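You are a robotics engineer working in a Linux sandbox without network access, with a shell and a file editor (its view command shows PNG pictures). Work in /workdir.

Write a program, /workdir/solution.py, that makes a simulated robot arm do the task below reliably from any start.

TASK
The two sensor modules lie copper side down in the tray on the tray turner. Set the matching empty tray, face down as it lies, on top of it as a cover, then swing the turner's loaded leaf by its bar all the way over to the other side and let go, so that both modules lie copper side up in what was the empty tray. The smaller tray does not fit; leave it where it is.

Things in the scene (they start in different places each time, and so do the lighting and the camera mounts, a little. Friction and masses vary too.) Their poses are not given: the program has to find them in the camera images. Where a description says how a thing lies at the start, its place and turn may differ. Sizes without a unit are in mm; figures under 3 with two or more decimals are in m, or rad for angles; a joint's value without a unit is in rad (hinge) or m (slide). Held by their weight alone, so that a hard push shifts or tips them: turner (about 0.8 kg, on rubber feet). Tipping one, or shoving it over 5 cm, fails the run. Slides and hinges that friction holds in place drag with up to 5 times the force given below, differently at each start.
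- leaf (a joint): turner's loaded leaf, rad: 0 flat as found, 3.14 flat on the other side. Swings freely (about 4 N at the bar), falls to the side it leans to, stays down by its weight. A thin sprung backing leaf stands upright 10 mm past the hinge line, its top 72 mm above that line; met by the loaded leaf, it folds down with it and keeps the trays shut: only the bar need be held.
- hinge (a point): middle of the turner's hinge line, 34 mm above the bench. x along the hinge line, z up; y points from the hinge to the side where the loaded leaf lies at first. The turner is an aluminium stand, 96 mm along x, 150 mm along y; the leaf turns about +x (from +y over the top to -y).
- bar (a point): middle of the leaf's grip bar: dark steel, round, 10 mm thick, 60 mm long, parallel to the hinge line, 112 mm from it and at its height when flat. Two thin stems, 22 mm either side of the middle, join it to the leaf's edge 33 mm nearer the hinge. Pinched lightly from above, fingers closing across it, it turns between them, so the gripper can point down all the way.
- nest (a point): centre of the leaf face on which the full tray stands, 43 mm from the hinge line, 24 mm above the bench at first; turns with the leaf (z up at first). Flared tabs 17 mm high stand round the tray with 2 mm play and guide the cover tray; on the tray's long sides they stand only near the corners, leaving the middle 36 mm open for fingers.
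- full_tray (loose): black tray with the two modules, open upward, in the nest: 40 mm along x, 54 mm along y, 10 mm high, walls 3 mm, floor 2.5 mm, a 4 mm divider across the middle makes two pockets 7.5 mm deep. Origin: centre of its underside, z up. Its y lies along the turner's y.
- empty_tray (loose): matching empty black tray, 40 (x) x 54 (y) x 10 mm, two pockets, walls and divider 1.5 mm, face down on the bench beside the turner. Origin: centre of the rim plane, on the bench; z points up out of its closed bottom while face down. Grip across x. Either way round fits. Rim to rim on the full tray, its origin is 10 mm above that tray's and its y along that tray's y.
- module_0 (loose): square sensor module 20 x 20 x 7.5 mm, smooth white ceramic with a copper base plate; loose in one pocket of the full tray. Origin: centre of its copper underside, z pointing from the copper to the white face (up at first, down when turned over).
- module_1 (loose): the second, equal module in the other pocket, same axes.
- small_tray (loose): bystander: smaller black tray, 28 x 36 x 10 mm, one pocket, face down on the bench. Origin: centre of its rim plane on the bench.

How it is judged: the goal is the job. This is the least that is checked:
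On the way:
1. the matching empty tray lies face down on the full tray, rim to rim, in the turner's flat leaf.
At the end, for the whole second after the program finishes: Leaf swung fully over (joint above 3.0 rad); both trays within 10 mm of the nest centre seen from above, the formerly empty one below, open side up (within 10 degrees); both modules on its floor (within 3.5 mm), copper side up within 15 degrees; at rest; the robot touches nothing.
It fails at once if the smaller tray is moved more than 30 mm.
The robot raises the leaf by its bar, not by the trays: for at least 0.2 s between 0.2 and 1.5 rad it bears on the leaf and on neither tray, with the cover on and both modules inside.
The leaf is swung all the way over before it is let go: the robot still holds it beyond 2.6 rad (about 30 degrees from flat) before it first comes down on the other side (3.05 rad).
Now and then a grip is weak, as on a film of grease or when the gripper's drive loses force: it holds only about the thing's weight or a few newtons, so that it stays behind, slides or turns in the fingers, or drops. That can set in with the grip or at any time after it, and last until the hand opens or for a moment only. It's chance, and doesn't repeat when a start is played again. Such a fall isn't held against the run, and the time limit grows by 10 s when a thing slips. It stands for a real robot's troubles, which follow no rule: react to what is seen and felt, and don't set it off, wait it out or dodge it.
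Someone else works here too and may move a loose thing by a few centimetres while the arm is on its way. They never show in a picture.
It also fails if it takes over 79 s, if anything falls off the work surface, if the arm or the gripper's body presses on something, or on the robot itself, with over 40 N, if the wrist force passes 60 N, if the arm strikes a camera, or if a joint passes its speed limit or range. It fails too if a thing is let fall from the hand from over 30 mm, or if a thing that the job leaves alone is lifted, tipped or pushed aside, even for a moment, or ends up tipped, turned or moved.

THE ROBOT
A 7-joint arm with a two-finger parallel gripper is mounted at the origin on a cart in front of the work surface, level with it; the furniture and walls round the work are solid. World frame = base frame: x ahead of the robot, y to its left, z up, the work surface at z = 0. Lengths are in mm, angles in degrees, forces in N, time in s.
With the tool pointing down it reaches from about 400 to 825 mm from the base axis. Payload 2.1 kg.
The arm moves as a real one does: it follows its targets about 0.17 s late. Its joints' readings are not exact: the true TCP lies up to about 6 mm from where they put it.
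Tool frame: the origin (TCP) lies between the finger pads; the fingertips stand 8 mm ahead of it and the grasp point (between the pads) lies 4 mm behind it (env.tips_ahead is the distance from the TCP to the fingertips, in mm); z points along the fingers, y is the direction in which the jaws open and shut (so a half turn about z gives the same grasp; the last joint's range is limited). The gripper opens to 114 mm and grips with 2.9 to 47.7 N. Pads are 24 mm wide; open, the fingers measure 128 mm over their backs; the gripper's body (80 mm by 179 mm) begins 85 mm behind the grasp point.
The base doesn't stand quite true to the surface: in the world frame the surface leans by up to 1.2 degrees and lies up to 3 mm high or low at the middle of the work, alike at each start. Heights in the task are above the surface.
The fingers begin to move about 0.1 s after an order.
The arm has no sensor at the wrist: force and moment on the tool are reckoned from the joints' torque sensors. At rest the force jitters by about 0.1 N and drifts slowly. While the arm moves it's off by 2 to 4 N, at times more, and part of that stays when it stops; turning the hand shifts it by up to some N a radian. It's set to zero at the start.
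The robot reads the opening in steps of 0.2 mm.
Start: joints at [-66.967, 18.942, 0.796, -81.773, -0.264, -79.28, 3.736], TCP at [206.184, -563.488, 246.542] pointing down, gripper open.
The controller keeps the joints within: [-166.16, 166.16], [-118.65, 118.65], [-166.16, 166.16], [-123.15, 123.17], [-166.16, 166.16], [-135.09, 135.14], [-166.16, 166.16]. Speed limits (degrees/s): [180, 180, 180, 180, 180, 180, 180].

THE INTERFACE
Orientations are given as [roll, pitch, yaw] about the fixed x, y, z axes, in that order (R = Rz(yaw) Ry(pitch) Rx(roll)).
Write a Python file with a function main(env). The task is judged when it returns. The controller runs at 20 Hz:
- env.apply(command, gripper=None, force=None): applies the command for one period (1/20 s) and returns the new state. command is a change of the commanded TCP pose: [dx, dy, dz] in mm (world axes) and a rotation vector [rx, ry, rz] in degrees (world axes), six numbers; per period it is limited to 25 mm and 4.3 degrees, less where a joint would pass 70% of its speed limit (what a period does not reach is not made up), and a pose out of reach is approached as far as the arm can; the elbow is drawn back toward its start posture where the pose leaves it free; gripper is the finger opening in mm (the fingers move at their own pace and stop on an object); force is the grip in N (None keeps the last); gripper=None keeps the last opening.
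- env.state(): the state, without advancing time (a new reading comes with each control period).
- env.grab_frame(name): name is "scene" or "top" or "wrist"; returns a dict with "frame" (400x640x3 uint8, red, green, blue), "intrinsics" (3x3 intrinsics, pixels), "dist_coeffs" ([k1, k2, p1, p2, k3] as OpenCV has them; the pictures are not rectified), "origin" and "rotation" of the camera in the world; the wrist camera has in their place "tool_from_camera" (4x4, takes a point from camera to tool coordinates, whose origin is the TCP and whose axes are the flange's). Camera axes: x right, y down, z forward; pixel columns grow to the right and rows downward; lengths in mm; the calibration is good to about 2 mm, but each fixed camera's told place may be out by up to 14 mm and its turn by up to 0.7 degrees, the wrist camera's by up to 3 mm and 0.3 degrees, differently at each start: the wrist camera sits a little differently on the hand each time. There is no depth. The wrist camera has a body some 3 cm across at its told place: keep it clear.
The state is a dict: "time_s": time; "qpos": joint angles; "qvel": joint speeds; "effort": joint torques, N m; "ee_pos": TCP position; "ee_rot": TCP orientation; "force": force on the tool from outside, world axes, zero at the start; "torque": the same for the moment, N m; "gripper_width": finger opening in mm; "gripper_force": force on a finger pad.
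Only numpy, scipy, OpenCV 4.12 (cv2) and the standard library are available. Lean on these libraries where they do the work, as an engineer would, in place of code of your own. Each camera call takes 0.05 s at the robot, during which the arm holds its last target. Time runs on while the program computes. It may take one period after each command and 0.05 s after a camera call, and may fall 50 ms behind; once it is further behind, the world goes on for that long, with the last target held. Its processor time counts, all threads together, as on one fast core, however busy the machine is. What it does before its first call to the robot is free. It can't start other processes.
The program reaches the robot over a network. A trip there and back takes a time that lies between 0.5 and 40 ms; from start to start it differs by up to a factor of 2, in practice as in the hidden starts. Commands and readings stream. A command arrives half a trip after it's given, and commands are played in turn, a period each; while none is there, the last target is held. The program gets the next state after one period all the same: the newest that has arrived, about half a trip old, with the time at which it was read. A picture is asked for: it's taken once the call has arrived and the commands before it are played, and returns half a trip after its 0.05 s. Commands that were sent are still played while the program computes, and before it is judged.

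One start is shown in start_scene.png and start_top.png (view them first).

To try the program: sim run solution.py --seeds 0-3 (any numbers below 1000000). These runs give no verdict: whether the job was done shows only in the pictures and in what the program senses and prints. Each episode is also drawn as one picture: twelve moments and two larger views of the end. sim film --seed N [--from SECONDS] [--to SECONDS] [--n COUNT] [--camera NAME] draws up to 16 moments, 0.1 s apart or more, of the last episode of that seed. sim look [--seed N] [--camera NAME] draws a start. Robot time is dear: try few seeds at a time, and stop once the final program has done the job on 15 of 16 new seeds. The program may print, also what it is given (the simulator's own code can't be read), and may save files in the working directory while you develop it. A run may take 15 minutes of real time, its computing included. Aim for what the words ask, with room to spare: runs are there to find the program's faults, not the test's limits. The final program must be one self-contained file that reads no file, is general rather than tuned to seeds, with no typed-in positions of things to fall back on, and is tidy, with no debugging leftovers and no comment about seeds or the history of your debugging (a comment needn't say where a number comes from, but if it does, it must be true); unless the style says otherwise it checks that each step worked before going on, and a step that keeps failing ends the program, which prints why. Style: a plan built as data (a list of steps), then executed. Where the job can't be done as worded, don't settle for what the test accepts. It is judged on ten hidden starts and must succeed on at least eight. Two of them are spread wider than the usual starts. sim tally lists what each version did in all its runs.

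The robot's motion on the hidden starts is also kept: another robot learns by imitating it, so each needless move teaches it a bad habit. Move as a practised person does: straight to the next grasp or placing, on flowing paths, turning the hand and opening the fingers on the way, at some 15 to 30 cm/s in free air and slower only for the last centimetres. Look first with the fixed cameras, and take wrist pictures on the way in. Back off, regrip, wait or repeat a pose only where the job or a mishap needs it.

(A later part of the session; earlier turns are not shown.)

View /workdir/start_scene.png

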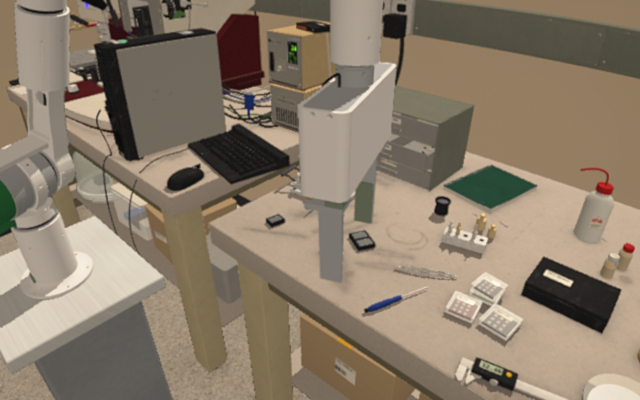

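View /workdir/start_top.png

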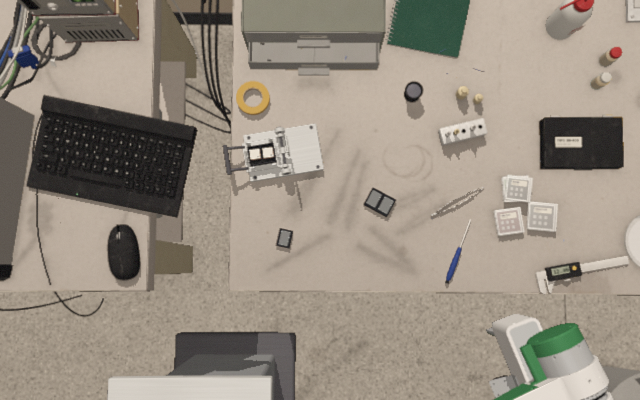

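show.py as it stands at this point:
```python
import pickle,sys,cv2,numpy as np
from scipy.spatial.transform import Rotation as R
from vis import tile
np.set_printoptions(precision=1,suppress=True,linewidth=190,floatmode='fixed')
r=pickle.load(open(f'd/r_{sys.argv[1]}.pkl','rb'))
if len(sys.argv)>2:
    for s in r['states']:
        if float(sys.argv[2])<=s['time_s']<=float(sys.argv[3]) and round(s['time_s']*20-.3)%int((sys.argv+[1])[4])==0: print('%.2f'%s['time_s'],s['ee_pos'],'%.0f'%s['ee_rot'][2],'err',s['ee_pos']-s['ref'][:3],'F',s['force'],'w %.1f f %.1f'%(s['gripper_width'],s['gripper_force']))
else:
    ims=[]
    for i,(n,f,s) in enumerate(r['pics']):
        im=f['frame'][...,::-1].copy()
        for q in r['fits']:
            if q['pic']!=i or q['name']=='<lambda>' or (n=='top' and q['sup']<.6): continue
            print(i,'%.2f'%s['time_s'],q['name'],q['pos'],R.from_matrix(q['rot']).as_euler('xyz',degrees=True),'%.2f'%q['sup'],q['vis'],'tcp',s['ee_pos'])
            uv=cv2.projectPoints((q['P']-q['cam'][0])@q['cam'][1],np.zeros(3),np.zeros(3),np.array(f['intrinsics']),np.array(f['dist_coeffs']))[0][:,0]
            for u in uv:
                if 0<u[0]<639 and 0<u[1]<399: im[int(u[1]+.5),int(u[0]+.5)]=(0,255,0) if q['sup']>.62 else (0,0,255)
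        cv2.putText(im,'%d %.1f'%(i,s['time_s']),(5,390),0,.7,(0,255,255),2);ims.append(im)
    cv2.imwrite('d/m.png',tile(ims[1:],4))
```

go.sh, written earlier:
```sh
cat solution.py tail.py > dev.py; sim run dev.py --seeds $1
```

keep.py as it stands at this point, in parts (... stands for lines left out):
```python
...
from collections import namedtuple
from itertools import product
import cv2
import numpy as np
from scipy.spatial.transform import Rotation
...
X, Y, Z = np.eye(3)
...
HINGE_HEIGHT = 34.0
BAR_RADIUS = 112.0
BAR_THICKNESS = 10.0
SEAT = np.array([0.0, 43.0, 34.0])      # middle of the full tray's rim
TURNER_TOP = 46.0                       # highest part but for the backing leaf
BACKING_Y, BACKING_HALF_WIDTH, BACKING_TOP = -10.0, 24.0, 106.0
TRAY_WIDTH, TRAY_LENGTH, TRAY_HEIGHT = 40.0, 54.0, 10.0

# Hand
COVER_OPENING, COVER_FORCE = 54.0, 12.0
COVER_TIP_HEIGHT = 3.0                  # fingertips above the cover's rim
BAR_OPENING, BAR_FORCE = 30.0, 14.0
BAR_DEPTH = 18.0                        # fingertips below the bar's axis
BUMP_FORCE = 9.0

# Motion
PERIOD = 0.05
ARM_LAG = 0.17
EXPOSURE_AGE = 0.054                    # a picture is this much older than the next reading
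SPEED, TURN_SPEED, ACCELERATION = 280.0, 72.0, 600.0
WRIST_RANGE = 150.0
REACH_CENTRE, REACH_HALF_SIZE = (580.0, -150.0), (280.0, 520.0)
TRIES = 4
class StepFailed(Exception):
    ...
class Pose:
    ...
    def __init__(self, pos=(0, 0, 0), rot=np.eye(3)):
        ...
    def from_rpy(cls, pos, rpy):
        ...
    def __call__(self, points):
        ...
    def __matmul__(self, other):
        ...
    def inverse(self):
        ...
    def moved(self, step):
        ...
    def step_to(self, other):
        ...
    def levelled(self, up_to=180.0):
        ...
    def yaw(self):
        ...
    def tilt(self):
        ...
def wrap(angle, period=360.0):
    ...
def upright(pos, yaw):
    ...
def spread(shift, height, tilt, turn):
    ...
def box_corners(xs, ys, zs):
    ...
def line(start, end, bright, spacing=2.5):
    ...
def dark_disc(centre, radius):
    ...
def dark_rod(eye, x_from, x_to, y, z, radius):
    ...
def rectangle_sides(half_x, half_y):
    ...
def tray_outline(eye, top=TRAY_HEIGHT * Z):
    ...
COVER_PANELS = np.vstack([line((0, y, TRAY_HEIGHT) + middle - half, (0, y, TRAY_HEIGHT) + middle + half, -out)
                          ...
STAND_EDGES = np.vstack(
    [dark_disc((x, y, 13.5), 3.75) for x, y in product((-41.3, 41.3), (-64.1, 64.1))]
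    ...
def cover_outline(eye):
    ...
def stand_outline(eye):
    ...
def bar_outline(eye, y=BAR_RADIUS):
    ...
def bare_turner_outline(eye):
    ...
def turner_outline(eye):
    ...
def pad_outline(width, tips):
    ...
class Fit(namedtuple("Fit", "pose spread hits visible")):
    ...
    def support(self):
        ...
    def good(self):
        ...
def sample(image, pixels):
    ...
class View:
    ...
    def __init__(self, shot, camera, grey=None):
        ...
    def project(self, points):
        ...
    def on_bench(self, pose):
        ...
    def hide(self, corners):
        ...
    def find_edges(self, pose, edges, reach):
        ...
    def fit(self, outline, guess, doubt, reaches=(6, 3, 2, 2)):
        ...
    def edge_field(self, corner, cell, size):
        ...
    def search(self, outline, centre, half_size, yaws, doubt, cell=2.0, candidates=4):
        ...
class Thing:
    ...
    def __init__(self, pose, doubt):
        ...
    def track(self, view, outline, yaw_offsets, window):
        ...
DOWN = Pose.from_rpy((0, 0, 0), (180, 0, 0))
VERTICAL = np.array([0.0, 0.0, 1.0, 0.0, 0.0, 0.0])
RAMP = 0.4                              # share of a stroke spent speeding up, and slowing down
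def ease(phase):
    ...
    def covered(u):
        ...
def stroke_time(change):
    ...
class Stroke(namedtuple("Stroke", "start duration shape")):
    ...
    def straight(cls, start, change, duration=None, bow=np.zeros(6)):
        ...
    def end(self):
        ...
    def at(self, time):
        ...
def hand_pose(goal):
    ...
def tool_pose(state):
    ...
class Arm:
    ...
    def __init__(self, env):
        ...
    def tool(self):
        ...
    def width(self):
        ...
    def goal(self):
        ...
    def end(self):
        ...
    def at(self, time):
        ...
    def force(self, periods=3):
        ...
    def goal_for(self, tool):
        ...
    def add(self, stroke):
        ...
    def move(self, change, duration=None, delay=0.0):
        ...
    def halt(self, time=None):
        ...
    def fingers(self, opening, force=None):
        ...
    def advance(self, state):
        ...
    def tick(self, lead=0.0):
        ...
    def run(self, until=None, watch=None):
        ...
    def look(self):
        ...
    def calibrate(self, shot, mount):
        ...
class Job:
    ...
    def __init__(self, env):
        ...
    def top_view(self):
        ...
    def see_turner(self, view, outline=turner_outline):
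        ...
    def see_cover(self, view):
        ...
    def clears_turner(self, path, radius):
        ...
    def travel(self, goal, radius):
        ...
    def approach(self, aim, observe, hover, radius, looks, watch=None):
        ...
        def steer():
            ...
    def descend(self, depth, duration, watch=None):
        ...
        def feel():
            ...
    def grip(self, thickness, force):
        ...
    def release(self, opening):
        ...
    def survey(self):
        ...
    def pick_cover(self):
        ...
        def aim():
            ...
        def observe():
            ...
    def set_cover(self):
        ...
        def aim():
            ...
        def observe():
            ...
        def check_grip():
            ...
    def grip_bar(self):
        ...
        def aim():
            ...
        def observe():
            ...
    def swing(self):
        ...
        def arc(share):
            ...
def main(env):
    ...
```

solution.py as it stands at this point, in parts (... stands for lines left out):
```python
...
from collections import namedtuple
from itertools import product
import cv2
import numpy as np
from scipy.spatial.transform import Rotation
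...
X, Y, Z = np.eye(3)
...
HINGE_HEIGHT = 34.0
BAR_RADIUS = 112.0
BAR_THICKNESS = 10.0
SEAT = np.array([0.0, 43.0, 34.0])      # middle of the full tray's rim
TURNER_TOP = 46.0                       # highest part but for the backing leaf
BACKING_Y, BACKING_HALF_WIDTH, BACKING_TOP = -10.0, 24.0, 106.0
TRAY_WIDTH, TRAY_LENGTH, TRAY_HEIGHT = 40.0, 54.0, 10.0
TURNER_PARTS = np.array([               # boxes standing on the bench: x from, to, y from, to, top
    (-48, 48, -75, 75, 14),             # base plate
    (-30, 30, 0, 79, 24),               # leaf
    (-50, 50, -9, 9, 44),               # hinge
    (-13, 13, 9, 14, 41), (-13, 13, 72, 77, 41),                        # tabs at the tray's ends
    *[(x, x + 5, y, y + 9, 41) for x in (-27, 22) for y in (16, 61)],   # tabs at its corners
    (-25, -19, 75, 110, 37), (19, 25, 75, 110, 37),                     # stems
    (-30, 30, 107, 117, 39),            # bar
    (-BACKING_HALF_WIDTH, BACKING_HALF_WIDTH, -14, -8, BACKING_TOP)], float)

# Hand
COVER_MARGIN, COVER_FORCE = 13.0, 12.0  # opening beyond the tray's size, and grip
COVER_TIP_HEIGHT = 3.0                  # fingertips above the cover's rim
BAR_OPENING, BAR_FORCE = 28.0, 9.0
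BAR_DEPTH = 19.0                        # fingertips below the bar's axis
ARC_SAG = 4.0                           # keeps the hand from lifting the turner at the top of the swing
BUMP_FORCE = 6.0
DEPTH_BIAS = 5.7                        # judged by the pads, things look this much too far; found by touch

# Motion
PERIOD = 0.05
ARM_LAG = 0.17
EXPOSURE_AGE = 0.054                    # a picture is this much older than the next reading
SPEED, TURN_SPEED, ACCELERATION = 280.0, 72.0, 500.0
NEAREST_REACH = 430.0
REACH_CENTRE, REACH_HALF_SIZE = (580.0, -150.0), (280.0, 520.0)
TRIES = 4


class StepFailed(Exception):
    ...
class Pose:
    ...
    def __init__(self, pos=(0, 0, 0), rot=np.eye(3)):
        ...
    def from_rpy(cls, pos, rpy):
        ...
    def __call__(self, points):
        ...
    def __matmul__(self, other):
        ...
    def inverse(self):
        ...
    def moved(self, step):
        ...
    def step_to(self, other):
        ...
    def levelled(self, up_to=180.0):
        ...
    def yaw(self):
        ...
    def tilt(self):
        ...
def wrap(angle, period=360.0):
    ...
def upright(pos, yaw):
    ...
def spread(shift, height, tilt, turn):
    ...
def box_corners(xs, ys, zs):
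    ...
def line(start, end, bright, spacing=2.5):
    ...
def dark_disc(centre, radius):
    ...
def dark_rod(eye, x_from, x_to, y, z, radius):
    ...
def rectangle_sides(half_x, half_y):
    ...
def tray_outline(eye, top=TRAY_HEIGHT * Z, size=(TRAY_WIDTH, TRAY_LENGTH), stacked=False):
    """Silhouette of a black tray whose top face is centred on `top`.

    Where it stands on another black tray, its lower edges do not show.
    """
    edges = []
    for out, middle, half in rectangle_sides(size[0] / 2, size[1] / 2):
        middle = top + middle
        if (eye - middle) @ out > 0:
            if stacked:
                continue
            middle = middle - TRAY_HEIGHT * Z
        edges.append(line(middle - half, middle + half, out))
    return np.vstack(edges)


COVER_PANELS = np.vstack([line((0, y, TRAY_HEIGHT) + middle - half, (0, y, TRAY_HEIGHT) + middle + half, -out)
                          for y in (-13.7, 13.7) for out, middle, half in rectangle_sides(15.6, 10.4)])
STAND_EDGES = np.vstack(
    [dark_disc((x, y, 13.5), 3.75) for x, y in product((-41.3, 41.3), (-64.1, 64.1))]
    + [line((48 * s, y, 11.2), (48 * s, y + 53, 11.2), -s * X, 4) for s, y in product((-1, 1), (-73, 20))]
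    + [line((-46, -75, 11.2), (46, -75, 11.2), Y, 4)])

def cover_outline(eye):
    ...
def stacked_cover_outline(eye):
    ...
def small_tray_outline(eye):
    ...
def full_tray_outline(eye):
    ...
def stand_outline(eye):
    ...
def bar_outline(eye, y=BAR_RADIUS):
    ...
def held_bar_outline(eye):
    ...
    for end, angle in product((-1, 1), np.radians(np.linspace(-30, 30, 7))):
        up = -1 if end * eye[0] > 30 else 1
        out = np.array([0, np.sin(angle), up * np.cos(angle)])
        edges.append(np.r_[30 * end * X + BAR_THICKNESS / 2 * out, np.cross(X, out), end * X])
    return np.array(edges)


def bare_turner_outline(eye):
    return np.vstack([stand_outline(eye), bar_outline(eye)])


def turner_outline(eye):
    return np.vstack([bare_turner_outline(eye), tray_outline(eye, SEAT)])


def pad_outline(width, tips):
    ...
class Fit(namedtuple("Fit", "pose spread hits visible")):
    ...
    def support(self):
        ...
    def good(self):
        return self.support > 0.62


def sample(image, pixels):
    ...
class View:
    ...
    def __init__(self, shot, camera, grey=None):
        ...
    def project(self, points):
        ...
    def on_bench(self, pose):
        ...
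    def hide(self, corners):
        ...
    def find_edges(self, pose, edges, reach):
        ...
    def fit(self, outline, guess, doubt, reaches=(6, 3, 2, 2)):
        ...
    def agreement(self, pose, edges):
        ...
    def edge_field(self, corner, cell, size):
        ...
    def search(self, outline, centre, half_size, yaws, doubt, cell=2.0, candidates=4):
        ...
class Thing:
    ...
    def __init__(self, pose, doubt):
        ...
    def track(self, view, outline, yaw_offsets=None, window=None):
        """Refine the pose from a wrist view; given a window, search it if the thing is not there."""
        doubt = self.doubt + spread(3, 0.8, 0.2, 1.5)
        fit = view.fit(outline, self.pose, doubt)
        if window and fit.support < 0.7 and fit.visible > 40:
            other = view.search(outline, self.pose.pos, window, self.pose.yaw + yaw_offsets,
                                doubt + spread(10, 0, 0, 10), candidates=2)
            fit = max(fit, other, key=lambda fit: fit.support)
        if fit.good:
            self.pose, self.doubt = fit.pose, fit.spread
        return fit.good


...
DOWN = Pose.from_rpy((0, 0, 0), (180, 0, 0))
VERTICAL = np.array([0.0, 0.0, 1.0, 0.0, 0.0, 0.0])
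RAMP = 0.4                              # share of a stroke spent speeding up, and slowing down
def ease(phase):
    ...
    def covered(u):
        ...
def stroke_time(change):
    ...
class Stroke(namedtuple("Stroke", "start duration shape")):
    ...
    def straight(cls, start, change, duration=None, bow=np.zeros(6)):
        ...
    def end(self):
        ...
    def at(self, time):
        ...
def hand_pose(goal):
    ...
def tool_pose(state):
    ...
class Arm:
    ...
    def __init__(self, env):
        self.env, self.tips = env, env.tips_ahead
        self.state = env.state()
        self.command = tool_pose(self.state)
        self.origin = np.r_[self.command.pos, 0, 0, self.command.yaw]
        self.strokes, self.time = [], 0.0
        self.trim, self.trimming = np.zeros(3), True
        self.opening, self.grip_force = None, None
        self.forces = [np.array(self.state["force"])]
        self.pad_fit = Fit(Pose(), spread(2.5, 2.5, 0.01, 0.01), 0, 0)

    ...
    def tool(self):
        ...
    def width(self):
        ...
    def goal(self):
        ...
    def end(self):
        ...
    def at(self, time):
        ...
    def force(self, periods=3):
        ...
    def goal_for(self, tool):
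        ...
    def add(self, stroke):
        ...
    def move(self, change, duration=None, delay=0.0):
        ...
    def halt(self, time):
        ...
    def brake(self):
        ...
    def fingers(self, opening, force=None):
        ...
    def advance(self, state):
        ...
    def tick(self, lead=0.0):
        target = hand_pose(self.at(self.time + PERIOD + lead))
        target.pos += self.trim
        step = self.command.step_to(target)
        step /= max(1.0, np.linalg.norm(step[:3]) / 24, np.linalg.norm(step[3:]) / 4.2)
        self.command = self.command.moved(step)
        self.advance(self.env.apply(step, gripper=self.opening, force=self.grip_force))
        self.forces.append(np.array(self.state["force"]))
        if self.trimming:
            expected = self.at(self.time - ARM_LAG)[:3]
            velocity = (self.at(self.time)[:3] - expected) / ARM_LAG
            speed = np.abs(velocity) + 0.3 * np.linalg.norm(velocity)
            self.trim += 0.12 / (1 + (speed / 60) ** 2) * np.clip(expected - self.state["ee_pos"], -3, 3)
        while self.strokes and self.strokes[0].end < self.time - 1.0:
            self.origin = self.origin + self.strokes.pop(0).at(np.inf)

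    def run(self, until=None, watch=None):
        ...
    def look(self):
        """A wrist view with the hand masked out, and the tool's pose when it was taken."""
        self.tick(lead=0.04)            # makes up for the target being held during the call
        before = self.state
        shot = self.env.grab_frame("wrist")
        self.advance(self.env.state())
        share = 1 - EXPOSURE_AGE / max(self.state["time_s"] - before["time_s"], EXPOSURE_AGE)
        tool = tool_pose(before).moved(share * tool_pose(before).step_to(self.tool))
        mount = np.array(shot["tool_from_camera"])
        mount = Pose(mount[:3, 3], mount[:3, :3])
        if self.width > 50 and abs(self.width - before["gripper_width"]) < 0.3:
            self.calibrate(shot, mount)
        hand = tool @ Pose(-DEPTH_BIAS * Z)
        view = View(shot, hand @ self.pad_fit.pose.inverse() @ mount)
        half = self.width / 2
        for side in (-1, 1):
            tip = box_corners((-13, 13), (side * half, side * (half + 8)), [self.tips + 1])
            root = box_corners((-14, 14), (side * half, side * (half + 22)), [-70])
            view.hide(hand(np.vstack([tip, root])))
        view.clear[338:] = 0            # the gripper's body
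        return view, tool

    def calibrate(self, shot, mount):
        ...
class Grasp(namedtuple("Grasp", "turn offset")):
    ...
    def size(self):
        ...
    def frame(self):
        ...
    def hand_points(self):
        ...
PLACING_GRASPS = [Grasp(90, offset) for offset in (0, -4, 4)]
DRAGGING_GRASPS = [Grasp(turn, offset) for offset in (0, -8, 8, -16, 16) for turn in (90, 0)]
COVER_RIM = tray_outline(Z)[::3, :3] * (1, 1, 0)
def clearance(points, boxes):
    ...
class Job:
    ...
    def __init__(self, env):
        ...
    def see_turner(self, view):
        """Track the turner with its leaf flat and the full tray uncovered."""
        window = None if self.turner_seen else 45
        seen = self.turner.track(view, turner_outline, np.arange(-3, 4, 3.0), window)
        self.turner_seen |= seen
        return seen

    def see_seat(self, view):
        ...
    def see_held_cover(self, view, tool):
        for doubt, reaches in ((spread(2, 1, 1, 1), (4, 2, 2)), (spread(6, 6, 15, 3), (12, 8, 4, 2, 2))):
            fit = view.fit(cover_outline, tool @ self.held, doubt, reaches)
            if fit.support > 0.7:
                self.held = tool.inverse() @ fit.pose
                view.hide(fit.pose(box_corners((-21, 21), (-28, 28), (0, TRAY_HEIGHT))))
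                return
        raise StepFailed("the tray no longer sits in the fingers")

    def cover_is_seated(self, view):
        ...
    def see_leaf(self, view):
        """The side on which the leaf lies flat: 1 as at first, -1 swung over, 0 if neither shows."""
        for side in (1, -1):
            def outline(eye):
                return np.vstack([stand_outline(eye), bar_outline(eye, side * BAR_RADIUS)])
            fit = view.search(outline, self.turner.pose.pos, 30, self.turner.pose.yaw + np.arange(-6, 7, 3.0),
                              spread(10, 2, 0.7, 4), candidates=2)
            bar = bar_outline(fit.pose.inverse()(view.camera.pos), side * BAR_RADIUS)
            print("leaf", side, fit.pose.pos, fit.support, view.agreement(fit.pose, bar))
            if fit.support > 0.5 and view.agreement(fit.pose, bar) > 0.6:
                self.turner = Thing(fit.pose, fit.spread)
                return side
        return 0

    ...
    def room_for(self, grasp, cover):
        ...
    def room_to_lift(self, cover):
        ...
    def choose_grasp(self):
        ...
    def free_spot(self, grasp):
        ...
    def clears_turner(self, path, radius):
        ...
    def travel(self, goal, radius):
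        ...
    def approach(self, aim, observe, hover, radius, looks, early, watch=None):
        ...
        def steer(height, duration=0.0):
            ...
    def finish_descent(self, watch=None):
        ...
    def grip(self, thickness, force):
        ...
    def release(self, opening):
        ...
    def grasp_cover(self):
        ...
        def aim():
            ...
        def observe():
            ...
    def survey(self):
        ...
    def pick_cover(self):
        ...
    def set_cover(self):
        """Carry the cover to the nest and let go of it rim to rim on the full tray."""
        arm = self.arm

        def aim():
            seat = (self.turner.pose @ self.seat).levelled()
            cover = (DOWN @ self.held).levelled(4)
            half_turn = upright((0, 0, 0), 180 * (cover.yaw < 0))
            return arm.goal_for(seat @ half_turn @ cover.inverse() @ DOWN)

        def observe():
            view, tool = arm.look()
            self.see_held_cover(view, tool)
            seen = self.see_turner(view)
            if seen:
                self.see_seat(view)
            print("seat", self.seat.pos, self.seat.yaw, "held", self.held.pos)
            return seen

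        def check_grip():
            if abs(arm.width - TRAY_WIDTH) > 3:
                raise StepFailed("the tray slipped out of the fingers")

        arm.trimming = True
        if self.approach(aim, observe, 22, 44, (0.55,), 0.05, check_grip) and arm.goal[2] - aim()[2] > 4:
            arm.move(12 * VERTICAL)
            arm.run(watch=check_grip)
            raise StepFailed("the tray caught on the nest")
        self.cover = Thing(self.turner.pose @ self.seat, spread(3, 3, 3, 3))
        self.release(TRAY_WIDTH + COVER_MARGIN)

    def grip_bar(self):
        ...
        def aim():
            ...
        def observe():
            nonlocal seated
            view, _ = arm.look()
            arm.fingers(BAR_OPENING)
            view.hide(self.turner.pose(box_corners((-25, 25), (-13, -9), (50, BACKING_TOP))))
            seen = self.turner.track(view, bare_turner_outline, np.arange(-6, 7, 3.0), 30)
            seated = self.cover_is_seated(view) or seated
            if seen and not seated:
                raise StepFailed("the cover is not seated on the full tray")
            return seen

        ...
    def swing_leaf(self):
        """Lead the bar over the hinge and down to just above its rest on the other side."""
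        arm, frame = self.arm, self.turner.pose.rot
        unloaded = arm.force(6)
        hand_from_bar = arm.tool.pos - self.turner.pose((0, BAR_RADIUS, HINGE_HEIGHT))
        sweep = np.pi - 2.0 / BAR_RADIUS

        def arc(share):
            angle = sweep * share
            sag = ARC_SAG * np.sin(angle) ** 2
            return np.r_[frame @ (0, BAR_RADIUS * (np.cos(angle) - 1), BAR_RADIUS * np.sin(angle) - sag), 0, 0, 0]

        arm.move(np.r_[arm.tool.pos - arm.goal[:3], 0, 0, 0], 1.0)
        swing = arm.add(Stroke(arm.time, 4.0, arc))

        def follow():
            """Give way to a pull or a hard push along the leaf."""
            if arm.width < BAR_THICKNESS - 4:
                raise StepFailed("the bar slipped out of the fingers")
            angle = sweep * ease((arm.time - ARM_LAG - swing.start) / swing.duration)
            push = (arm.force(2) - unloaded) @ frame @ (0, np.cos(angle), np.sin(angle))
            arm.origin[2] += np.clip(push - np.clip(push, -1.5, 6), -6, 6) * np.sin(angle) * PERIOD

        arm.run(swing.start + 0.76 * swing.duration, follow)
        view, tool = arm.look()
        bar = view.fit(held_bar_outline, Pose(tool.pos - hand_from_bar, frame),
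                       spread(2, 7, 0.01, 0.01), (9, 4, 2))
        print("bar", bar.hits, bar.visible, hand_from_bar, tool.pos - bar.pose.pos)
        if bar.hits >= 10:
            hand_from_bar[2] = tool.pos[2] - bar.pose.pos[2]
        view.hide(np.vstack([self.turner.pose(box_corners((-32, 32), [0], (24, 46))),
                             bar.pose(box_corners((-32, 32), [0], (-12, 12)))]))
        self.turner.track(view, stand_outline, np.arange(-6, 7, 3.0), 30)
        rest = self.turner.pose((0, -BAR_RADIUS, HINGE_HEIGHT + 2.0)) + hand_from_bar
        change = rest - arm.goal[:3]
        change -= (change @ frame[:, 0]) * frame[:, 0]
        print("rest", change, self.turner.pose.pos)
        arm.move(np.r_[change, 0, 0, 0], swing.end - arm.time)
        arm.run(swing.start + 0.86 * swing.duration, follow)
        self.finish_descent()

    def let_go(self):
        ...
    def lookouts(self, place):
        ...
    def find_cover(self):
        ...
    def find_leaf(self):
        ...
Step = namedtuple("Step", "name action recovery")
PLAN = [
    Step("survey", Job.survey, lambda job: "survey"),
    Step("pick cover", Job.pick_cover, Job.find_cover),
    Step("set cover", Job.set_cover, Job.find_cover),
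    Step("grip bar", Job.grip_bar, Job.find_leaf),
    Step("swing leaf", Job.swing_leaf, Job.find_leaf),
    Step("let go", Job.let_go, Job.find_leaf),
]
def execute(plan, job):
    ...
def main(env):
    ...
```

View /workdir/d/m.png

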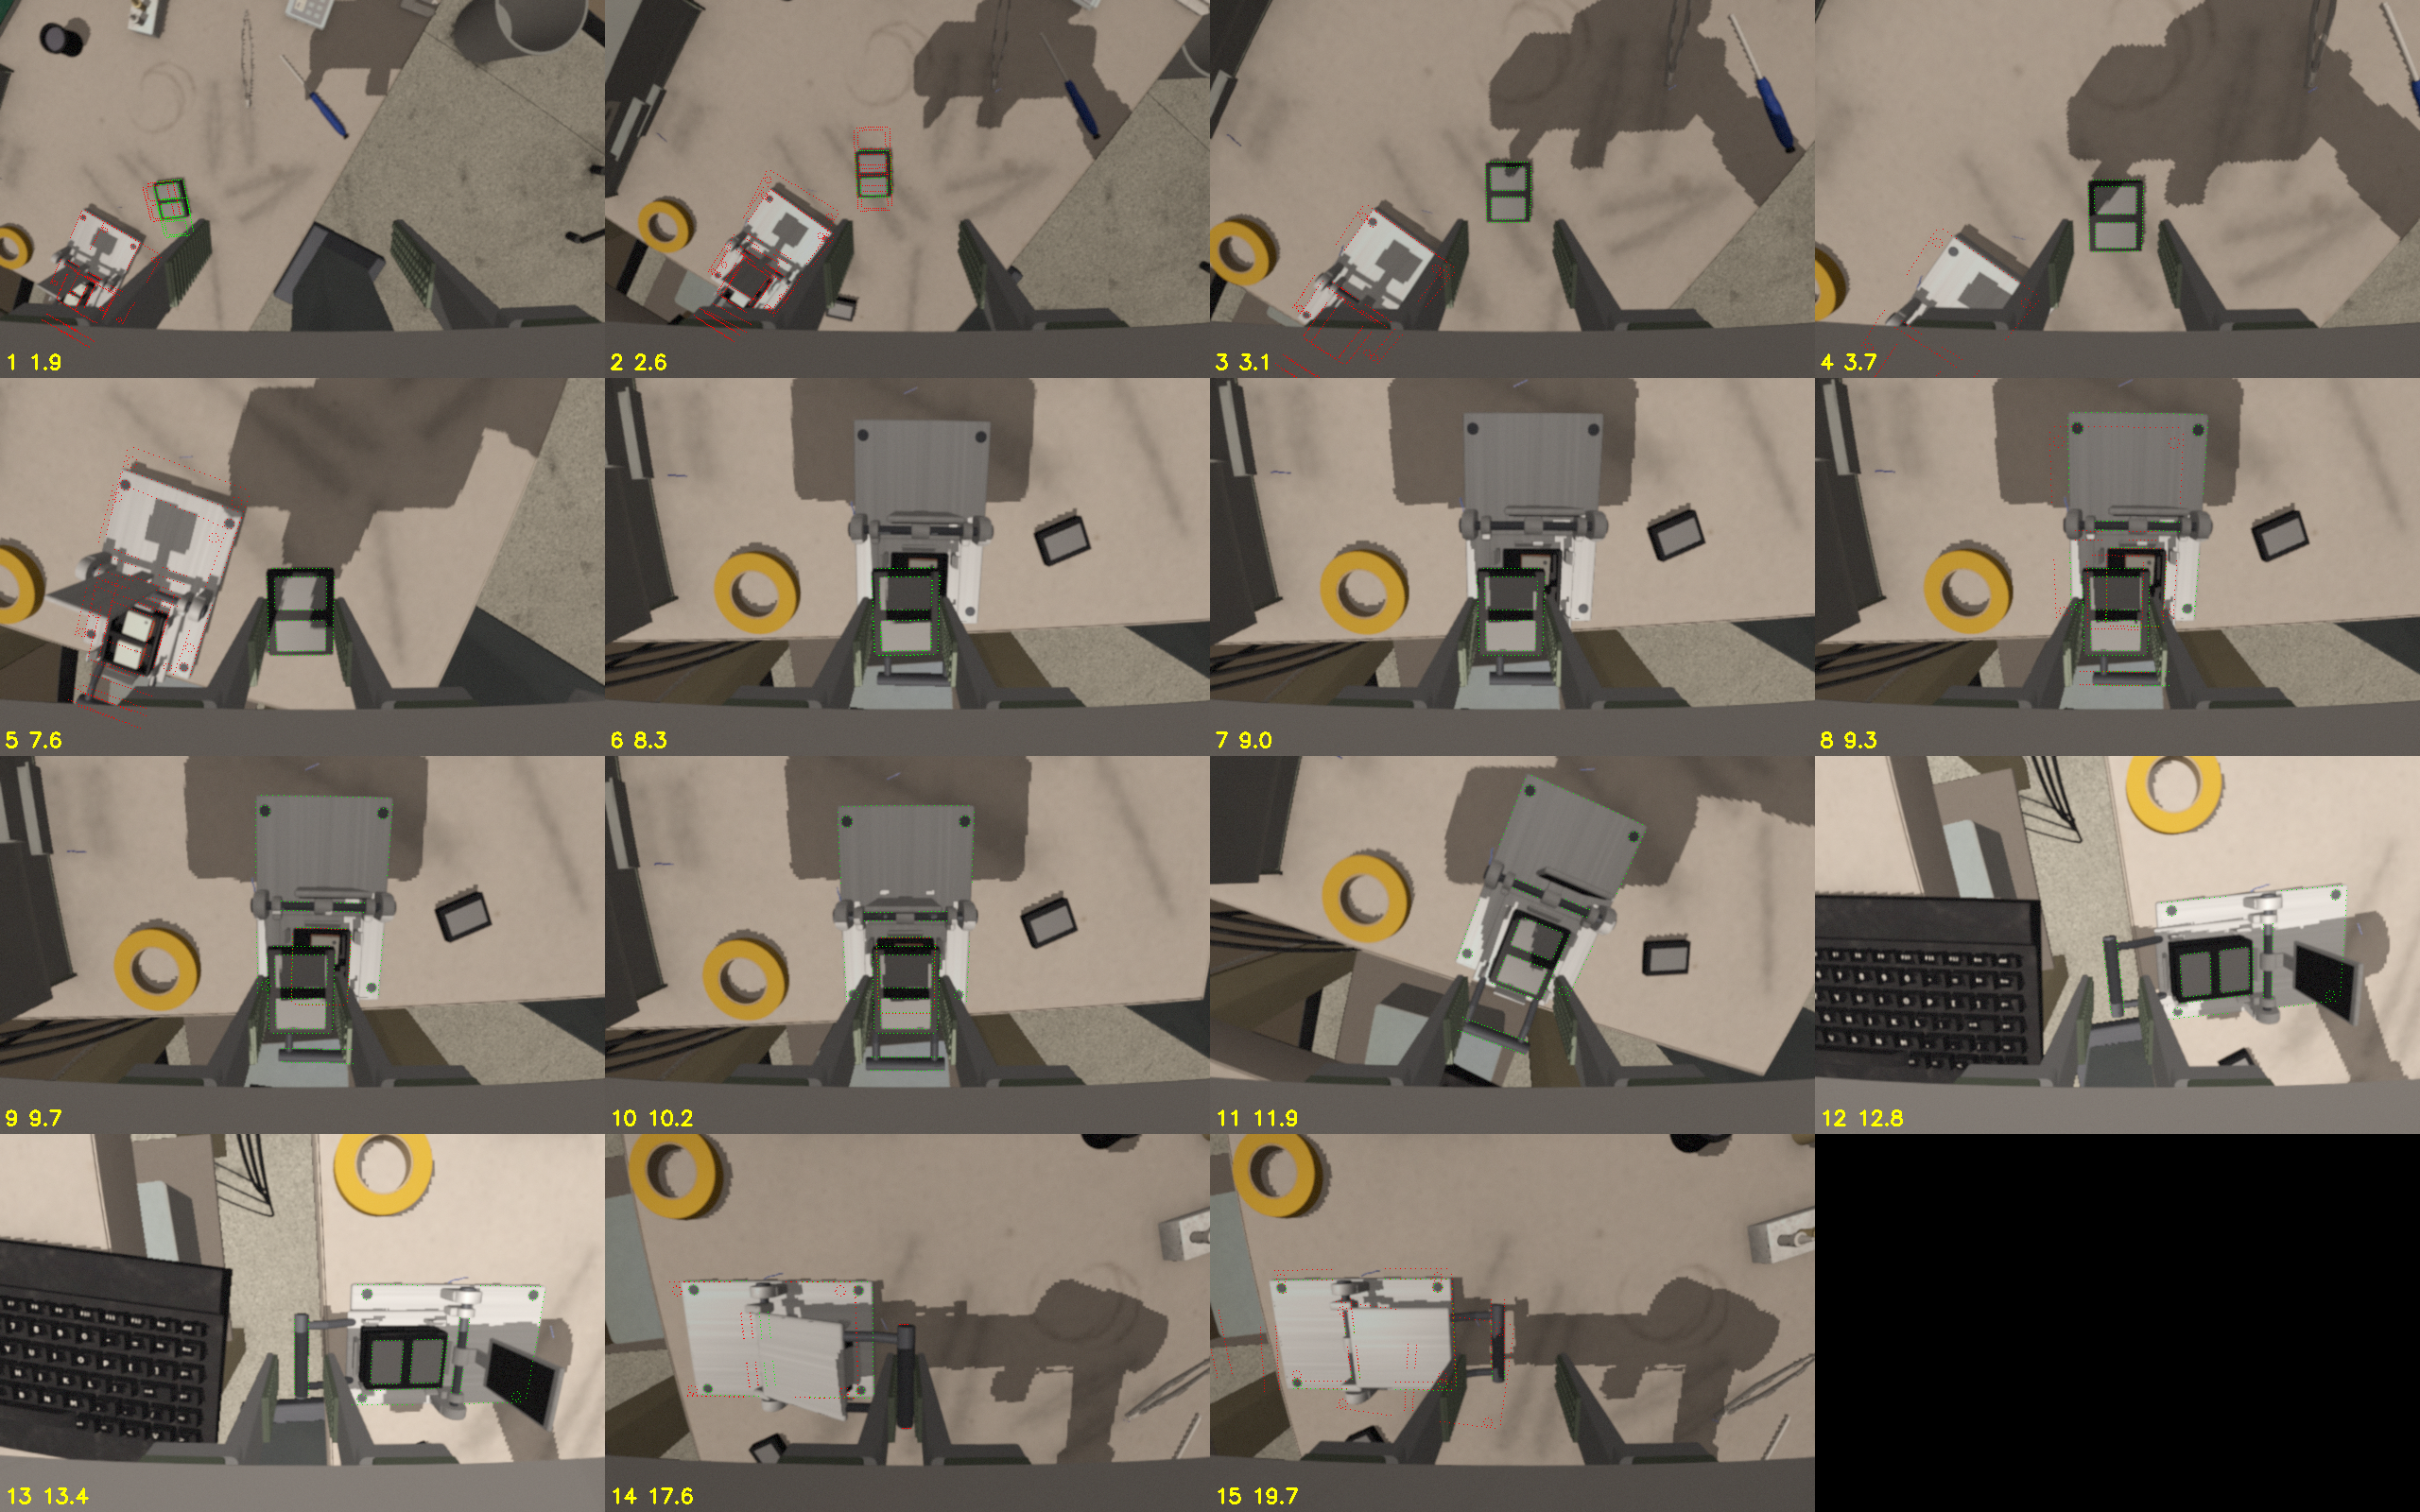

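```bash
cd /workdir; python3 show.py 150324 9.0 9.9 2; python3 show.py 149558 10.2 10.9 2;  python3 show.py 147640 13.5 14.3 2; cat > t8.py <<'E'
from solution import *
import pickle,sys
np.set_printoptions(precision=2,suppress=True,linewidth=200,floatmode='fixed')
for tag in sys.argv[1:]:
  r=pickle.load(open(f'd/r_{tag}.pkl','rb'))
  for q in r['fits']:
    f=r['pics'][q['pic']][1]
    if q['pic']==0 or q['sup']<.75 or q['vis']<150: continue
    v=View(f,Pose(*q['cam']));P=Pose(q['pos'],q['rot'])
    if q['name']=='bare_turner_outline':
        for nm,ol in(('stack',stacked_cover_outline),('panel',lambda e:COVER_PANELS)):
            g=v.fit(ol,P@Pose(SEAT),spread(3,5,.01,2));print(tag,q['pic'],nm,(P.inverse()@g.pose).pos,g.hits,'eye',P.inverse()(v.camera.pos))
    if q['name']=='turner_outline':
        g=v.fit(full_tray_outline,P@Pose(SEAT),spread(3,5,.01,2))
        if g.hits>50:print(tag,q['pic'],'full',(P.inverse()@g.pose).pos,g.hits,'eye',P.inverse()(v.camera.pos))
E
python3 t8.py 150324 149558 147640 150498
```

```text
9.03 [ 612.1 -231.2   65.6] -76 err [ 1.5  0.0 -0.4] F [ 0.1  0.1 -1.2] w 39.8 f 12.0
9.21 [ 610.4 -231.6   58.8] -76 err [-0.2 -0.5 -0.7] F [-0.7 -0.9 -0.7] w 39.8 f 12.0
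9.31 [ 610.0 -231.7   54.9] -76 err [-0.6 -0.6 -0.7] F [-0.5 -0.1 -0.8] w 39.8 f 12.0
9.41 [ 609.9 -231.8   51.3] -76 err [-0.8 -0.4 -0.8] F [-0.1 -0.7 -1.8] w 39.8 f 12.0
9.51 [ 610.1 -232.0   48.7] -76 err [-0.8 -0.2 -0.8] F [ 0.3 -0.7 -0.6] w 39.8 f 12.0
9.61 [ 610.3 -232.1   47.4] -76 err [-0.7 -0.1 -0.9] F [-0.1 -0.7 -0.6] w 39.8 f 12.0
9.71 [ 610.4 -232.0   47.0] -76 err [-0.7  0.0 -1.0] F [ 0.0 -0.8  0.1] w 40.8 f 0.0
9.81 [ 610.1 -231.8   46.5] -76 err [-1.0  0.2 -1.5] F [ 0.2 -0.7 -0.4] w 50.2 f 0.0
10.23 [ 576.7 -121.4   62.9] -94 err [ 0.3 -0.7  2.1] F [-0.3 -1.9 -0.2] w 40.0 f 12.0
10.33 [ 576.4 -121.4   59.0] -94 err [-0.0 -0.7  2.1] F [ 0.1 -1.2 -0.1] w 40.0 f 12.0
10.43 [ 576.1 -121.5   54.4] -94 err [-0.3 -0.7  1.3] F [-0.1 -1.9  0.1] w 40.0 f 12.0
10.53 [ 575.9 -121.8   50.3] -94 err [-0.7 -1.0  0.7] F [-1.0 -1.7  0.2] w 40.0 f 12.0
10.63 [ 575.8 -122.1   47.7] -94 err [-0.9 -1.3  0.2] F [-0.3 -1.5 -0.6] w 40.0 f 12.0
10.73 [ 576.0 -121.7   46.4] -94 err [-0.6 -0.9 -0.4] F [ 0.2 -0.7 -0.1] w 40.0 f 12.0
10.83 [ 576.4 -121.3   46.0] -94 err [-0.3 -0.5 -0.8] F [-0.1 -1.8  0.5] w 45.3 f 0.0
13.59 [ 641.2 -215.1   63.8] -95 err [1.6 1.4 0.5] F [-1.8 -0.9 -0.1] w 39.8 f 12.0
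13.69 [ 642.3 -215.9   61.5] -95 err [2.7 0.6 2.0] F [-2.0  0.3  0.3] w 39.8 f 12.0
13.79 [ 642.5 -216.4   57.5] -95 err [2.9 0.0 1.8] F [-1.1  0.3 -1.0] w 39.8 f 12.0
13.89 [ 640.9 -216.5   53.5] -95 err [ 1.4 -0.1  1.2] F [-2.4  0.0 -0.8] w 39.8 f 12.0
13.99 [ 639.0 -216.4   50.8] -95 err [-0.4  0.0  0.6] F [-1.4 -0.4  0.1] w 39.8 f 12.0
14.09 [ 638.6 -216.5   49.5] -95 err [-0.8 -0.0 -0.1] F [-1.8  0.1  0.5] w 39.8 f 12.0
14.19 [ 638.6 -216.5   49.0] -95 err [-0.8 -0.1 -0.6] F [-1.4  0.0  1.0] w 45.3 f 0.0
14.29 [ 638.3 -216.3   48.6] -95 err [-1.1  0.1 -1.0] F [-1.8  0.3  1.0] w 52.0 f 0.0
150324 8 stack [-1.38 43.38 29.48] 106 eye [ 23.28   4.90 246.23]
150324 8 panel [-1.38 43.41 29.31] 72 eye [ 23.28   4.90 246.23]
149558 11 stack [-0.88 42.94 29.90] 107 eye [ 28.43  -1.68 245.25]
149558 11 panel [-0.93 42.95 29.73] 72 eye [ 28.43  -1.68 245.25]
147640 11 full [ 0.54 38.83 59.08] 53 eye [ -3.18 -22.78 239.11]
147640 12 stack [-1.21 42.59 30.04] 107 eye [ 21.90   1.48 246.62]
147640 12 panel [-1.25 42.63 29.73] 72 eye [ 21.90   1.48 246.62]
150498 1 full [ 0.45 43.73 30.88] 55 eye [-163.30  -52.60  390.39]
150498 6 full [ 0.48 43.33 31.16] 70 eye [-42.24  35.55 241.61]
150498 8 stack [-0.18 41.69 30.06] 117 eye [ 52.07  28.99 234.75]
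150498 8 panel [-0.40 41.78 29.74] 68 eye [ 52.07  28.99 234.75]
150498 9 stack [-0.64 39.65 29.11] 106 eye [ 71.37 116.67 231.85]
150498 9 panel [-0.33 40.08 30.29] 72 eye [ 71.37 116.67 231.85]
```

```bash
cd /workdir; cat > ed.py <<'E'
s=open('solution.py').read()
def rep(a,b,n=1):
    global s
    assert s.count(a)==n,(s.count(a),a)
    s=s.replace(a,b)
def save(): open('solution.py','w').write(s)
E
python3 - <<'E'
from ed import rep,save
rep("TURNER_PARTS = np.array([ ","TRAY_LOOK = 0.982                       # a black tray's apparent size over its true size\nTURNER_PARTS = np.array([ ")
rep("rectangle_sides(size[0] / 2, size[1] / 2)","rectangle_sides(*np.multiply(size, TRAY_LOOK / 2))")
rep("for y in (-13.7, 13.7) for out, middle, half in rectangle_sides(15.6, 10.4)","for y in (-13.45, 13.45) for out, middle, half in rectangle_sides(15.3, 10.2)")
rep("DEPTH_BIAS = 5.7 ","DEPTH_BIAS = 3.1 ")
rep("BAR_DEPTH = 19.0","BAR_DEPTH = 18.0")
rep("""ARC_SAG = 4.0                           # keeps the hand from lifting the turner at the top of the swing
""","")
rep("""
# Motion
""","""
# Swing, by the leaf's angle. The turner slides easily, so the hand carries the leaf's weight
# on the way up and presses lightly toward the hinge where it folds the backing leaf.
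SWING_TIME = 4.6
SWING_ANGLES = (0, 25, 55, 85, 105, 135, 180)
SWING_LIFT = (0, 2.0, 2.5, 0, 0, 0, 0)      # above the bar's circle, for the give of arm and pads
SWING_PUSH = (0, -1.5, -2, 2, 2, 0, 0)      # force toward the hinge
SWING_GIVE = 1.3                            # mm/s per N of error in that force

# Motion
""")
rep("280.0, 72.0, 500.0","280.0, 68.0, 500.0")
rep('''    return np.vstack([stand_outline(eye), bar_outline(eye)])
''','''    return unhidden(eye, np.vstack([stand_outline(eye), bar_outline(eye)]))
''')
rep('''    return np.vstack([bare_turner_outline(eye), tray_outline(eye, SEAT)])
''','''    return unhidden(eye, np.vstack([stand_outline(eye), bar_outline(eye), tray_outline(eye, SEAT)]))
''')
rep('''def bare_turner_outline(eye):''','''def unhidden(eye, edges):
    """The edge points that the upright backing leaf does not hide."""
    points = edges[:, :3]
    share = (BACKING_Y - points[:, 1]) / (eye[1] - points[:, 1] + 1e-9)
    x, _, z = (points + share[:, None] * (eye - points)).T
    return edges[~((share > 0) & (np.abs(x) < BACKING_HALF_WIDTH) & (z > TURNER_TOP) & (z < BACKING_TOP + 2))]


def bare_turner_outline(eye):''')
rep('''        return self.support > 0.62
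''','''        return self.support > 0.65 or self.support > 0.52 and self.hits > 60
''')
rep("if window and fit.support < 0.7 and fit.visible > 40:","if window and fit.support < 0.65 and fit.visible > 60:")
rep('''        window = None if self.turner_seen else 45
        seen = self.turner.track(view, turner_outline, np.arange(-3, 4, 3.0), window)
''','''        seen = self.turner.track(view, turner_outline, np.arange(-3, 4, 3.0), 45)
''')
rep('''        for doubt, reaches in ((spread(2, 1, 1, 1), (4, 2, 2)), (spread(6, 6, 15, 3), (12, 8, 4, 2, 2))):
            fit = view.fit(cover_outline, tool @ self.held, doubt, reaches)
            if fit.support > 0.7:
                self.held = tool.inverse() @ fit.pose
                view.hide(fit.pose(box_corners((-21, 21), (-28, 28), (0, TRAY_HEIGHT))))
                return
        raise StepFailed("the tray no longer sits in the fingers")
''','''        fit = view.fit(cover_outline, tool @ self.held, spread(2, 0.3, 0.4, 1), (4, 2, 2))
        if fit.support < 0.8:
            slipped = view.fit(cover_outline, tool @ self.held, spread(6, 6, 15, 3), (12, 8, 4, 2, 2))
            if slipped.support > fit.support + 0.12:
                fit = slipped
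        if fit.support < 0.5:
            raise StepFailed("the tray no longer sits in the fingers")
        self.held = tool.inverse() @ fit.pose
        view.hide(fit.pose(box_corners((-21, 21), (-28, 28), (0, TRAY_HEIGHT))))
''')
rep("""            view.hide(self.turner.pose(box_corners((-25, 25), (-13, -9), (50, BACKING_TOP))))
""","")
rep("self.approach(aim, observe, 22, 44, (0.55,), 0.05, check_grip) and","self.approach(aim, observe, 22, 44, looks, 0.05, check_grip) and")
rep("""        arm.trimming = True
        if self.approach""","""        arm.trimming = True
        looks = (0.55,) if self.turner_seen else (0.2, 0.55)
        if self.approach""")
rep("""            sag = ARC_SAG * np.sin(angle) ** 2
            return np.r_[frame @ (0, BAR_RADIUS * (np.cos(angle) - 1), BAR_RADIUS * np.sin(angle) - sag), 0, 0, 0]
""","""            lift = np.interp(np.degrees(angle), SWING_ANGLES, SWING_LIFT)
            return np.r_[frame @ (0, BAR_RADIUS * (np.cos(angle) - 1), BAR_RADIUS * np.sin(angle) + lift), 0, 0, 0]
""")
rep("Stroke(arm.time, 4.0, arc)","Stroke(arm.time, SWING_TIME, arc)")
rep('"""Give way to a pull or a hard push along the leaf."""','"""Raise or lower the hand to keep the force along the leaf as planned."""')
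rep("""            arm.origin[2] += np.clip(push - np.clip(push, -1.5, 6), -6, 6) * np.sin(angle) * PERIOD
""","""            excess = push - np.interp(np.degrees(angle), SWING_ANGLES, SWING_PUSH)
            arm.origin[2] += SWING_GIVE * np.clip(excess, -8, 8) * np.sin(angle) * PERIOD
""")
rep("for side in (1, -1):\n            def outline","for side in (-1, 1):\n            def outline")
rep("self.trim, self.trimming = np.zeros(3), True","self.trim, self.trimming = np.zeros(6), True")
rep("""        target = hand_pose(self.at(self.time + PERIOD + lead))
        target.pos += self.trim
""","""        target = hand_pose(self.at(self.time + PERIOD + lead)).moved(self.trim)
""")
rep("""            expected = self.at(self.time - ARM_LAG)[:3]
            velocity = (self.at(self.time)[:3] - expected) / ARM_LAG
            speed = np.abs(velocity) + 0.3 * np.linalg.norm(velocity)
            self.trim += 0.12 / (1 + (speed / 60) ** 2) * np.clip(expected - self.state["ee_pos"], -3, 3)
""","""            expected = self.at(self.time - ARM_LAG)
            pace = (self.at(self.time) - expected) / ARM_LAG / (60, 60, 60, 20, 20, 20)
            gain = (0.12, 0.12, 0.12, 0.05, 0.05, 0.1) / (1 + (np.abs(pace) + 0.3 * np.linalg.norm(pace)) ** 2)
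            self.trim += gain * np.clip(self.tool.step_to(hand_pose(expected)), -3, 3)
""")
rep("""        swing = arm.add(Stroke(arm.time, SWING""","""        print("turner", self.turner.pose.pos)
        swing = arm.add(Stroke(arm.time, SWING""")
save()
E
bash go.sh 2-5
```

```text
seed 2: ran (19.37 s, 0.57 s of it while the program computed)
  peaks (forces smoothed over 0.04 s; joint_speed as a share of its limit): {'wrist_N': 9.64, 'joint_speed': 0.47}; upsets: ['empty_tray was moved 19 mm at 2.4 s']
  printed:
      0.0 s  survey
      0.0 s  pick cover
      4.6 s  set cover
    seat [ 0. 43. 34.] 0.0 held [-0.03 -0.16  9.78]
    seat [ 0.09 43.09 34.  ] -0.029421084482307937 held [ 0.06 -0.17  9.74]
    seat [ 0.08 43.18 34.  ] 0.005388725253744185 held [ 0.04 -0.12  9.72]
    seat [ 0.16 43.17 34.  ] -0.022479724288819457 held [0.03 0.   9.72]
      8.4 s  grip bar
    seated [-0.2  -0.17 -0.87] 1.0632029356421762 -0.09142533330811858 0.9523809523809523 0.9722222222222222
    seated [-0.17 -0.4  -0.71] 1.0518456068910869 0.21306346169592794 1.0 1.0
    seated [-0.09 -0.65 -0.81] 1.43146862024038 0.3640371675416982 1.0 1.0
     12.1 s  swing leaf
    turner [ 570.31 -166.11    2.04]
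    bar 14 14 [ -1.93  -0.07 -12.27] [-1.66 -0.32 -6.57]
    rest [0.1  0.94 3.34] [ 573.01 -165.45    1.06]
     16.7 s  let go
    leaf -1 [ 572.65 -165.59    0.79] 0.7581699346405228 0.9545454545454546
    Done: the leaf lies swung over.
    tag 149558 pad [-1.06 -0.9  -1.34]
seed 3: ran (18.98 s, 0.51 s of it while the program computed)
  peaks (forces smoothed over 0.04 s; joint_speed as a share of its limit): {'wrist_N': 9.3, 'joint_speed': 0.41}; upsets: ['empty_tray was moved 25 mm at 2.5 s']
  printed:
      0.0 s  survey
      0.0 s  pick cover
      5.4 s  set cover
    seat [-0.15 42.88 34.  ] -0.020950727280106874 held [-0.14 -0.27  9.68]
    seat [-0.15 42.81 34.  ] 0.01255492022896717 held [-0.14 -0.19  9.72]
    seat [-0.11 42.87 34.  ] -0.003546864465676075 held [-0.24 -0.29  9.78]
      8.1 s  grip bar
    seated [-0.41  0.62 -0.8 ] 0.3918237198132984 0.11026823929017099 0.9811320754716981 0.9861111111111112
    seated [ 0.41  0.23 -0.89] 1.3420211181773327 0.4649015552434815 1.0 1.0
    seated [ 0.4   0.09 -0.8 ] 0.6695687726683398 0.48346641002601726 0.9791666666666666 0.9848484848484849
     11.7 s  swing leaf
    turner [ 618.71 -274.55   -0.18]
    bar 14 14 [  0.86  -0.32 -12.06] [-0.03 -0.65 -9.81]
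    rest [ 0.28 -1.19 -4.45] [ 620.75 -275.37   -0.89]
     16.4 s  let go
    leaf -1 [ 621.15 -276.92   -0.09] 0.6887417218543046 0.9318181818181818
    Done: the leaf lies swung over.
    tag 150324 pad [ 1.   -1.27 -2.92]
seed 4: ran (19.72 s, 0.58 s of it while the program computed)
  peaks (forces smoothed over 0.04 s; joint_speed as a share of its limit): {'wrist_N': 8.49, 'joint_speed': 0.56}
  printed:
      0.0 s  survey
      0.0 s  pick cover
      5.0 s  set cover
    seat [ 0. 43. 34.] 0.0 held [ 0.16 -0.26  9.67]
    seat [ 0. 43. 34.] 0.0 held [-0.01 -0.27  9.68]
    seat [ 0.06 42.92 34.  ] -0.06268001587849317 held [ 0.06 -0.28  9.67]
    seat [ 0.07 42.98 34.  ] -0.11775847767423134 held [ 0.05 -0.26  9.73]
    seat [ 0.07 42.98 34.  ] -0.08808073475844852 held [ 0.05 -0.31  9.77]
      8.7 s  grip bar
    seated [-0.09  0.42 -0.83] 0.537621284966036 0.19823372932435612 1.0 1.0
    seated [ 0.22  0.04 -0.46] 0.6748326998405181 0.5801025412377286 0.9896907216494846 1.0
    seated [ 0.11 -0.1  -0.88] 0.9410953459823922 0.6677430330481176 1.0 1.0
     12.4 s  swing leaf
    turner [ 561.39 -268.84    0.12]
    bar 14 14 [ -0.86   0.33 -12.45] [-1.17  0.19 -9.06]
    rest [-1.64 -2.98 -2.81] [ 561.05 -272.51   -0.05]
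     17.1 s  let go
    leaf -1 [ 560.77 -272.84   -0.43] 0.7368421052631579 0.9318181818181818
    Done: the leaf lies swung over.
    tag 147041 pad [ 1.63 -1.23  0.11]
seed 5: ran (18.27 s, 0.58 s of it while the program computed)
  peaks (forces smoothed over 0.04 s; joint_speed as a share of its limit): {'wrist_N': 7.35, 'joint_speed': 0.45}
  printed:
      0.0 s  survey
      0.0 s  pick cover
      4.7 s  set cover
    seat [-0.1  42.99 33.99] 0.037353835812447785 held [-0.15 -0.19  9.94]
    seat [-0.07 42.8  33.99] 0.05231417367999656 held [-0.13 -0.23  9.93]
    seat [-0.07 42.8  33.99] 0.05231417367999656 held [-0.15 -0.21  9.95]
      7.3 s  grip bar
    seated [-0.58  0.58 -0.63] 0.5793917955613094 -0.07566479286707632 0.9904761904761905 1.0
    seated [-0.57  0.15 -0.72] 1.3841985131314432 0.388921468940758 1.0 1.0
    seated [-0.64  0.08 -0.88] 0.6569549949767612 0.3638130638293278 0.9893617021276596 1.0
     11.0 s  swing leaf
    turner [ 624.14 -255.54   -0.42]
    bar 14 14 [  0.3   -0.48 -12.01] [ -0.02  -0.87 -11.99]
    rest [ 0.14 -1.23 -3.79] [ 625.91 -256.66   -1.04]
     15.6 s  let go
    leaf -1 [ 626.17 -257.35   -0.26] 0.72 0.9545454545454546
    Done: the leaf lies swung over.
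    tag 147810 pad [ 3.11 -0.58 -0.59]
seed 2 drawn, picture: /workdir/pics/film_14_2.png
seed 3 drawn, picture: /workdir/pics/film_14_3.png
seed 4 drawn, picture: /workdir/pics/film_14_4.png
seed 5 drawn, picture: /workdir/pics/film_14_5.png
4 run
```

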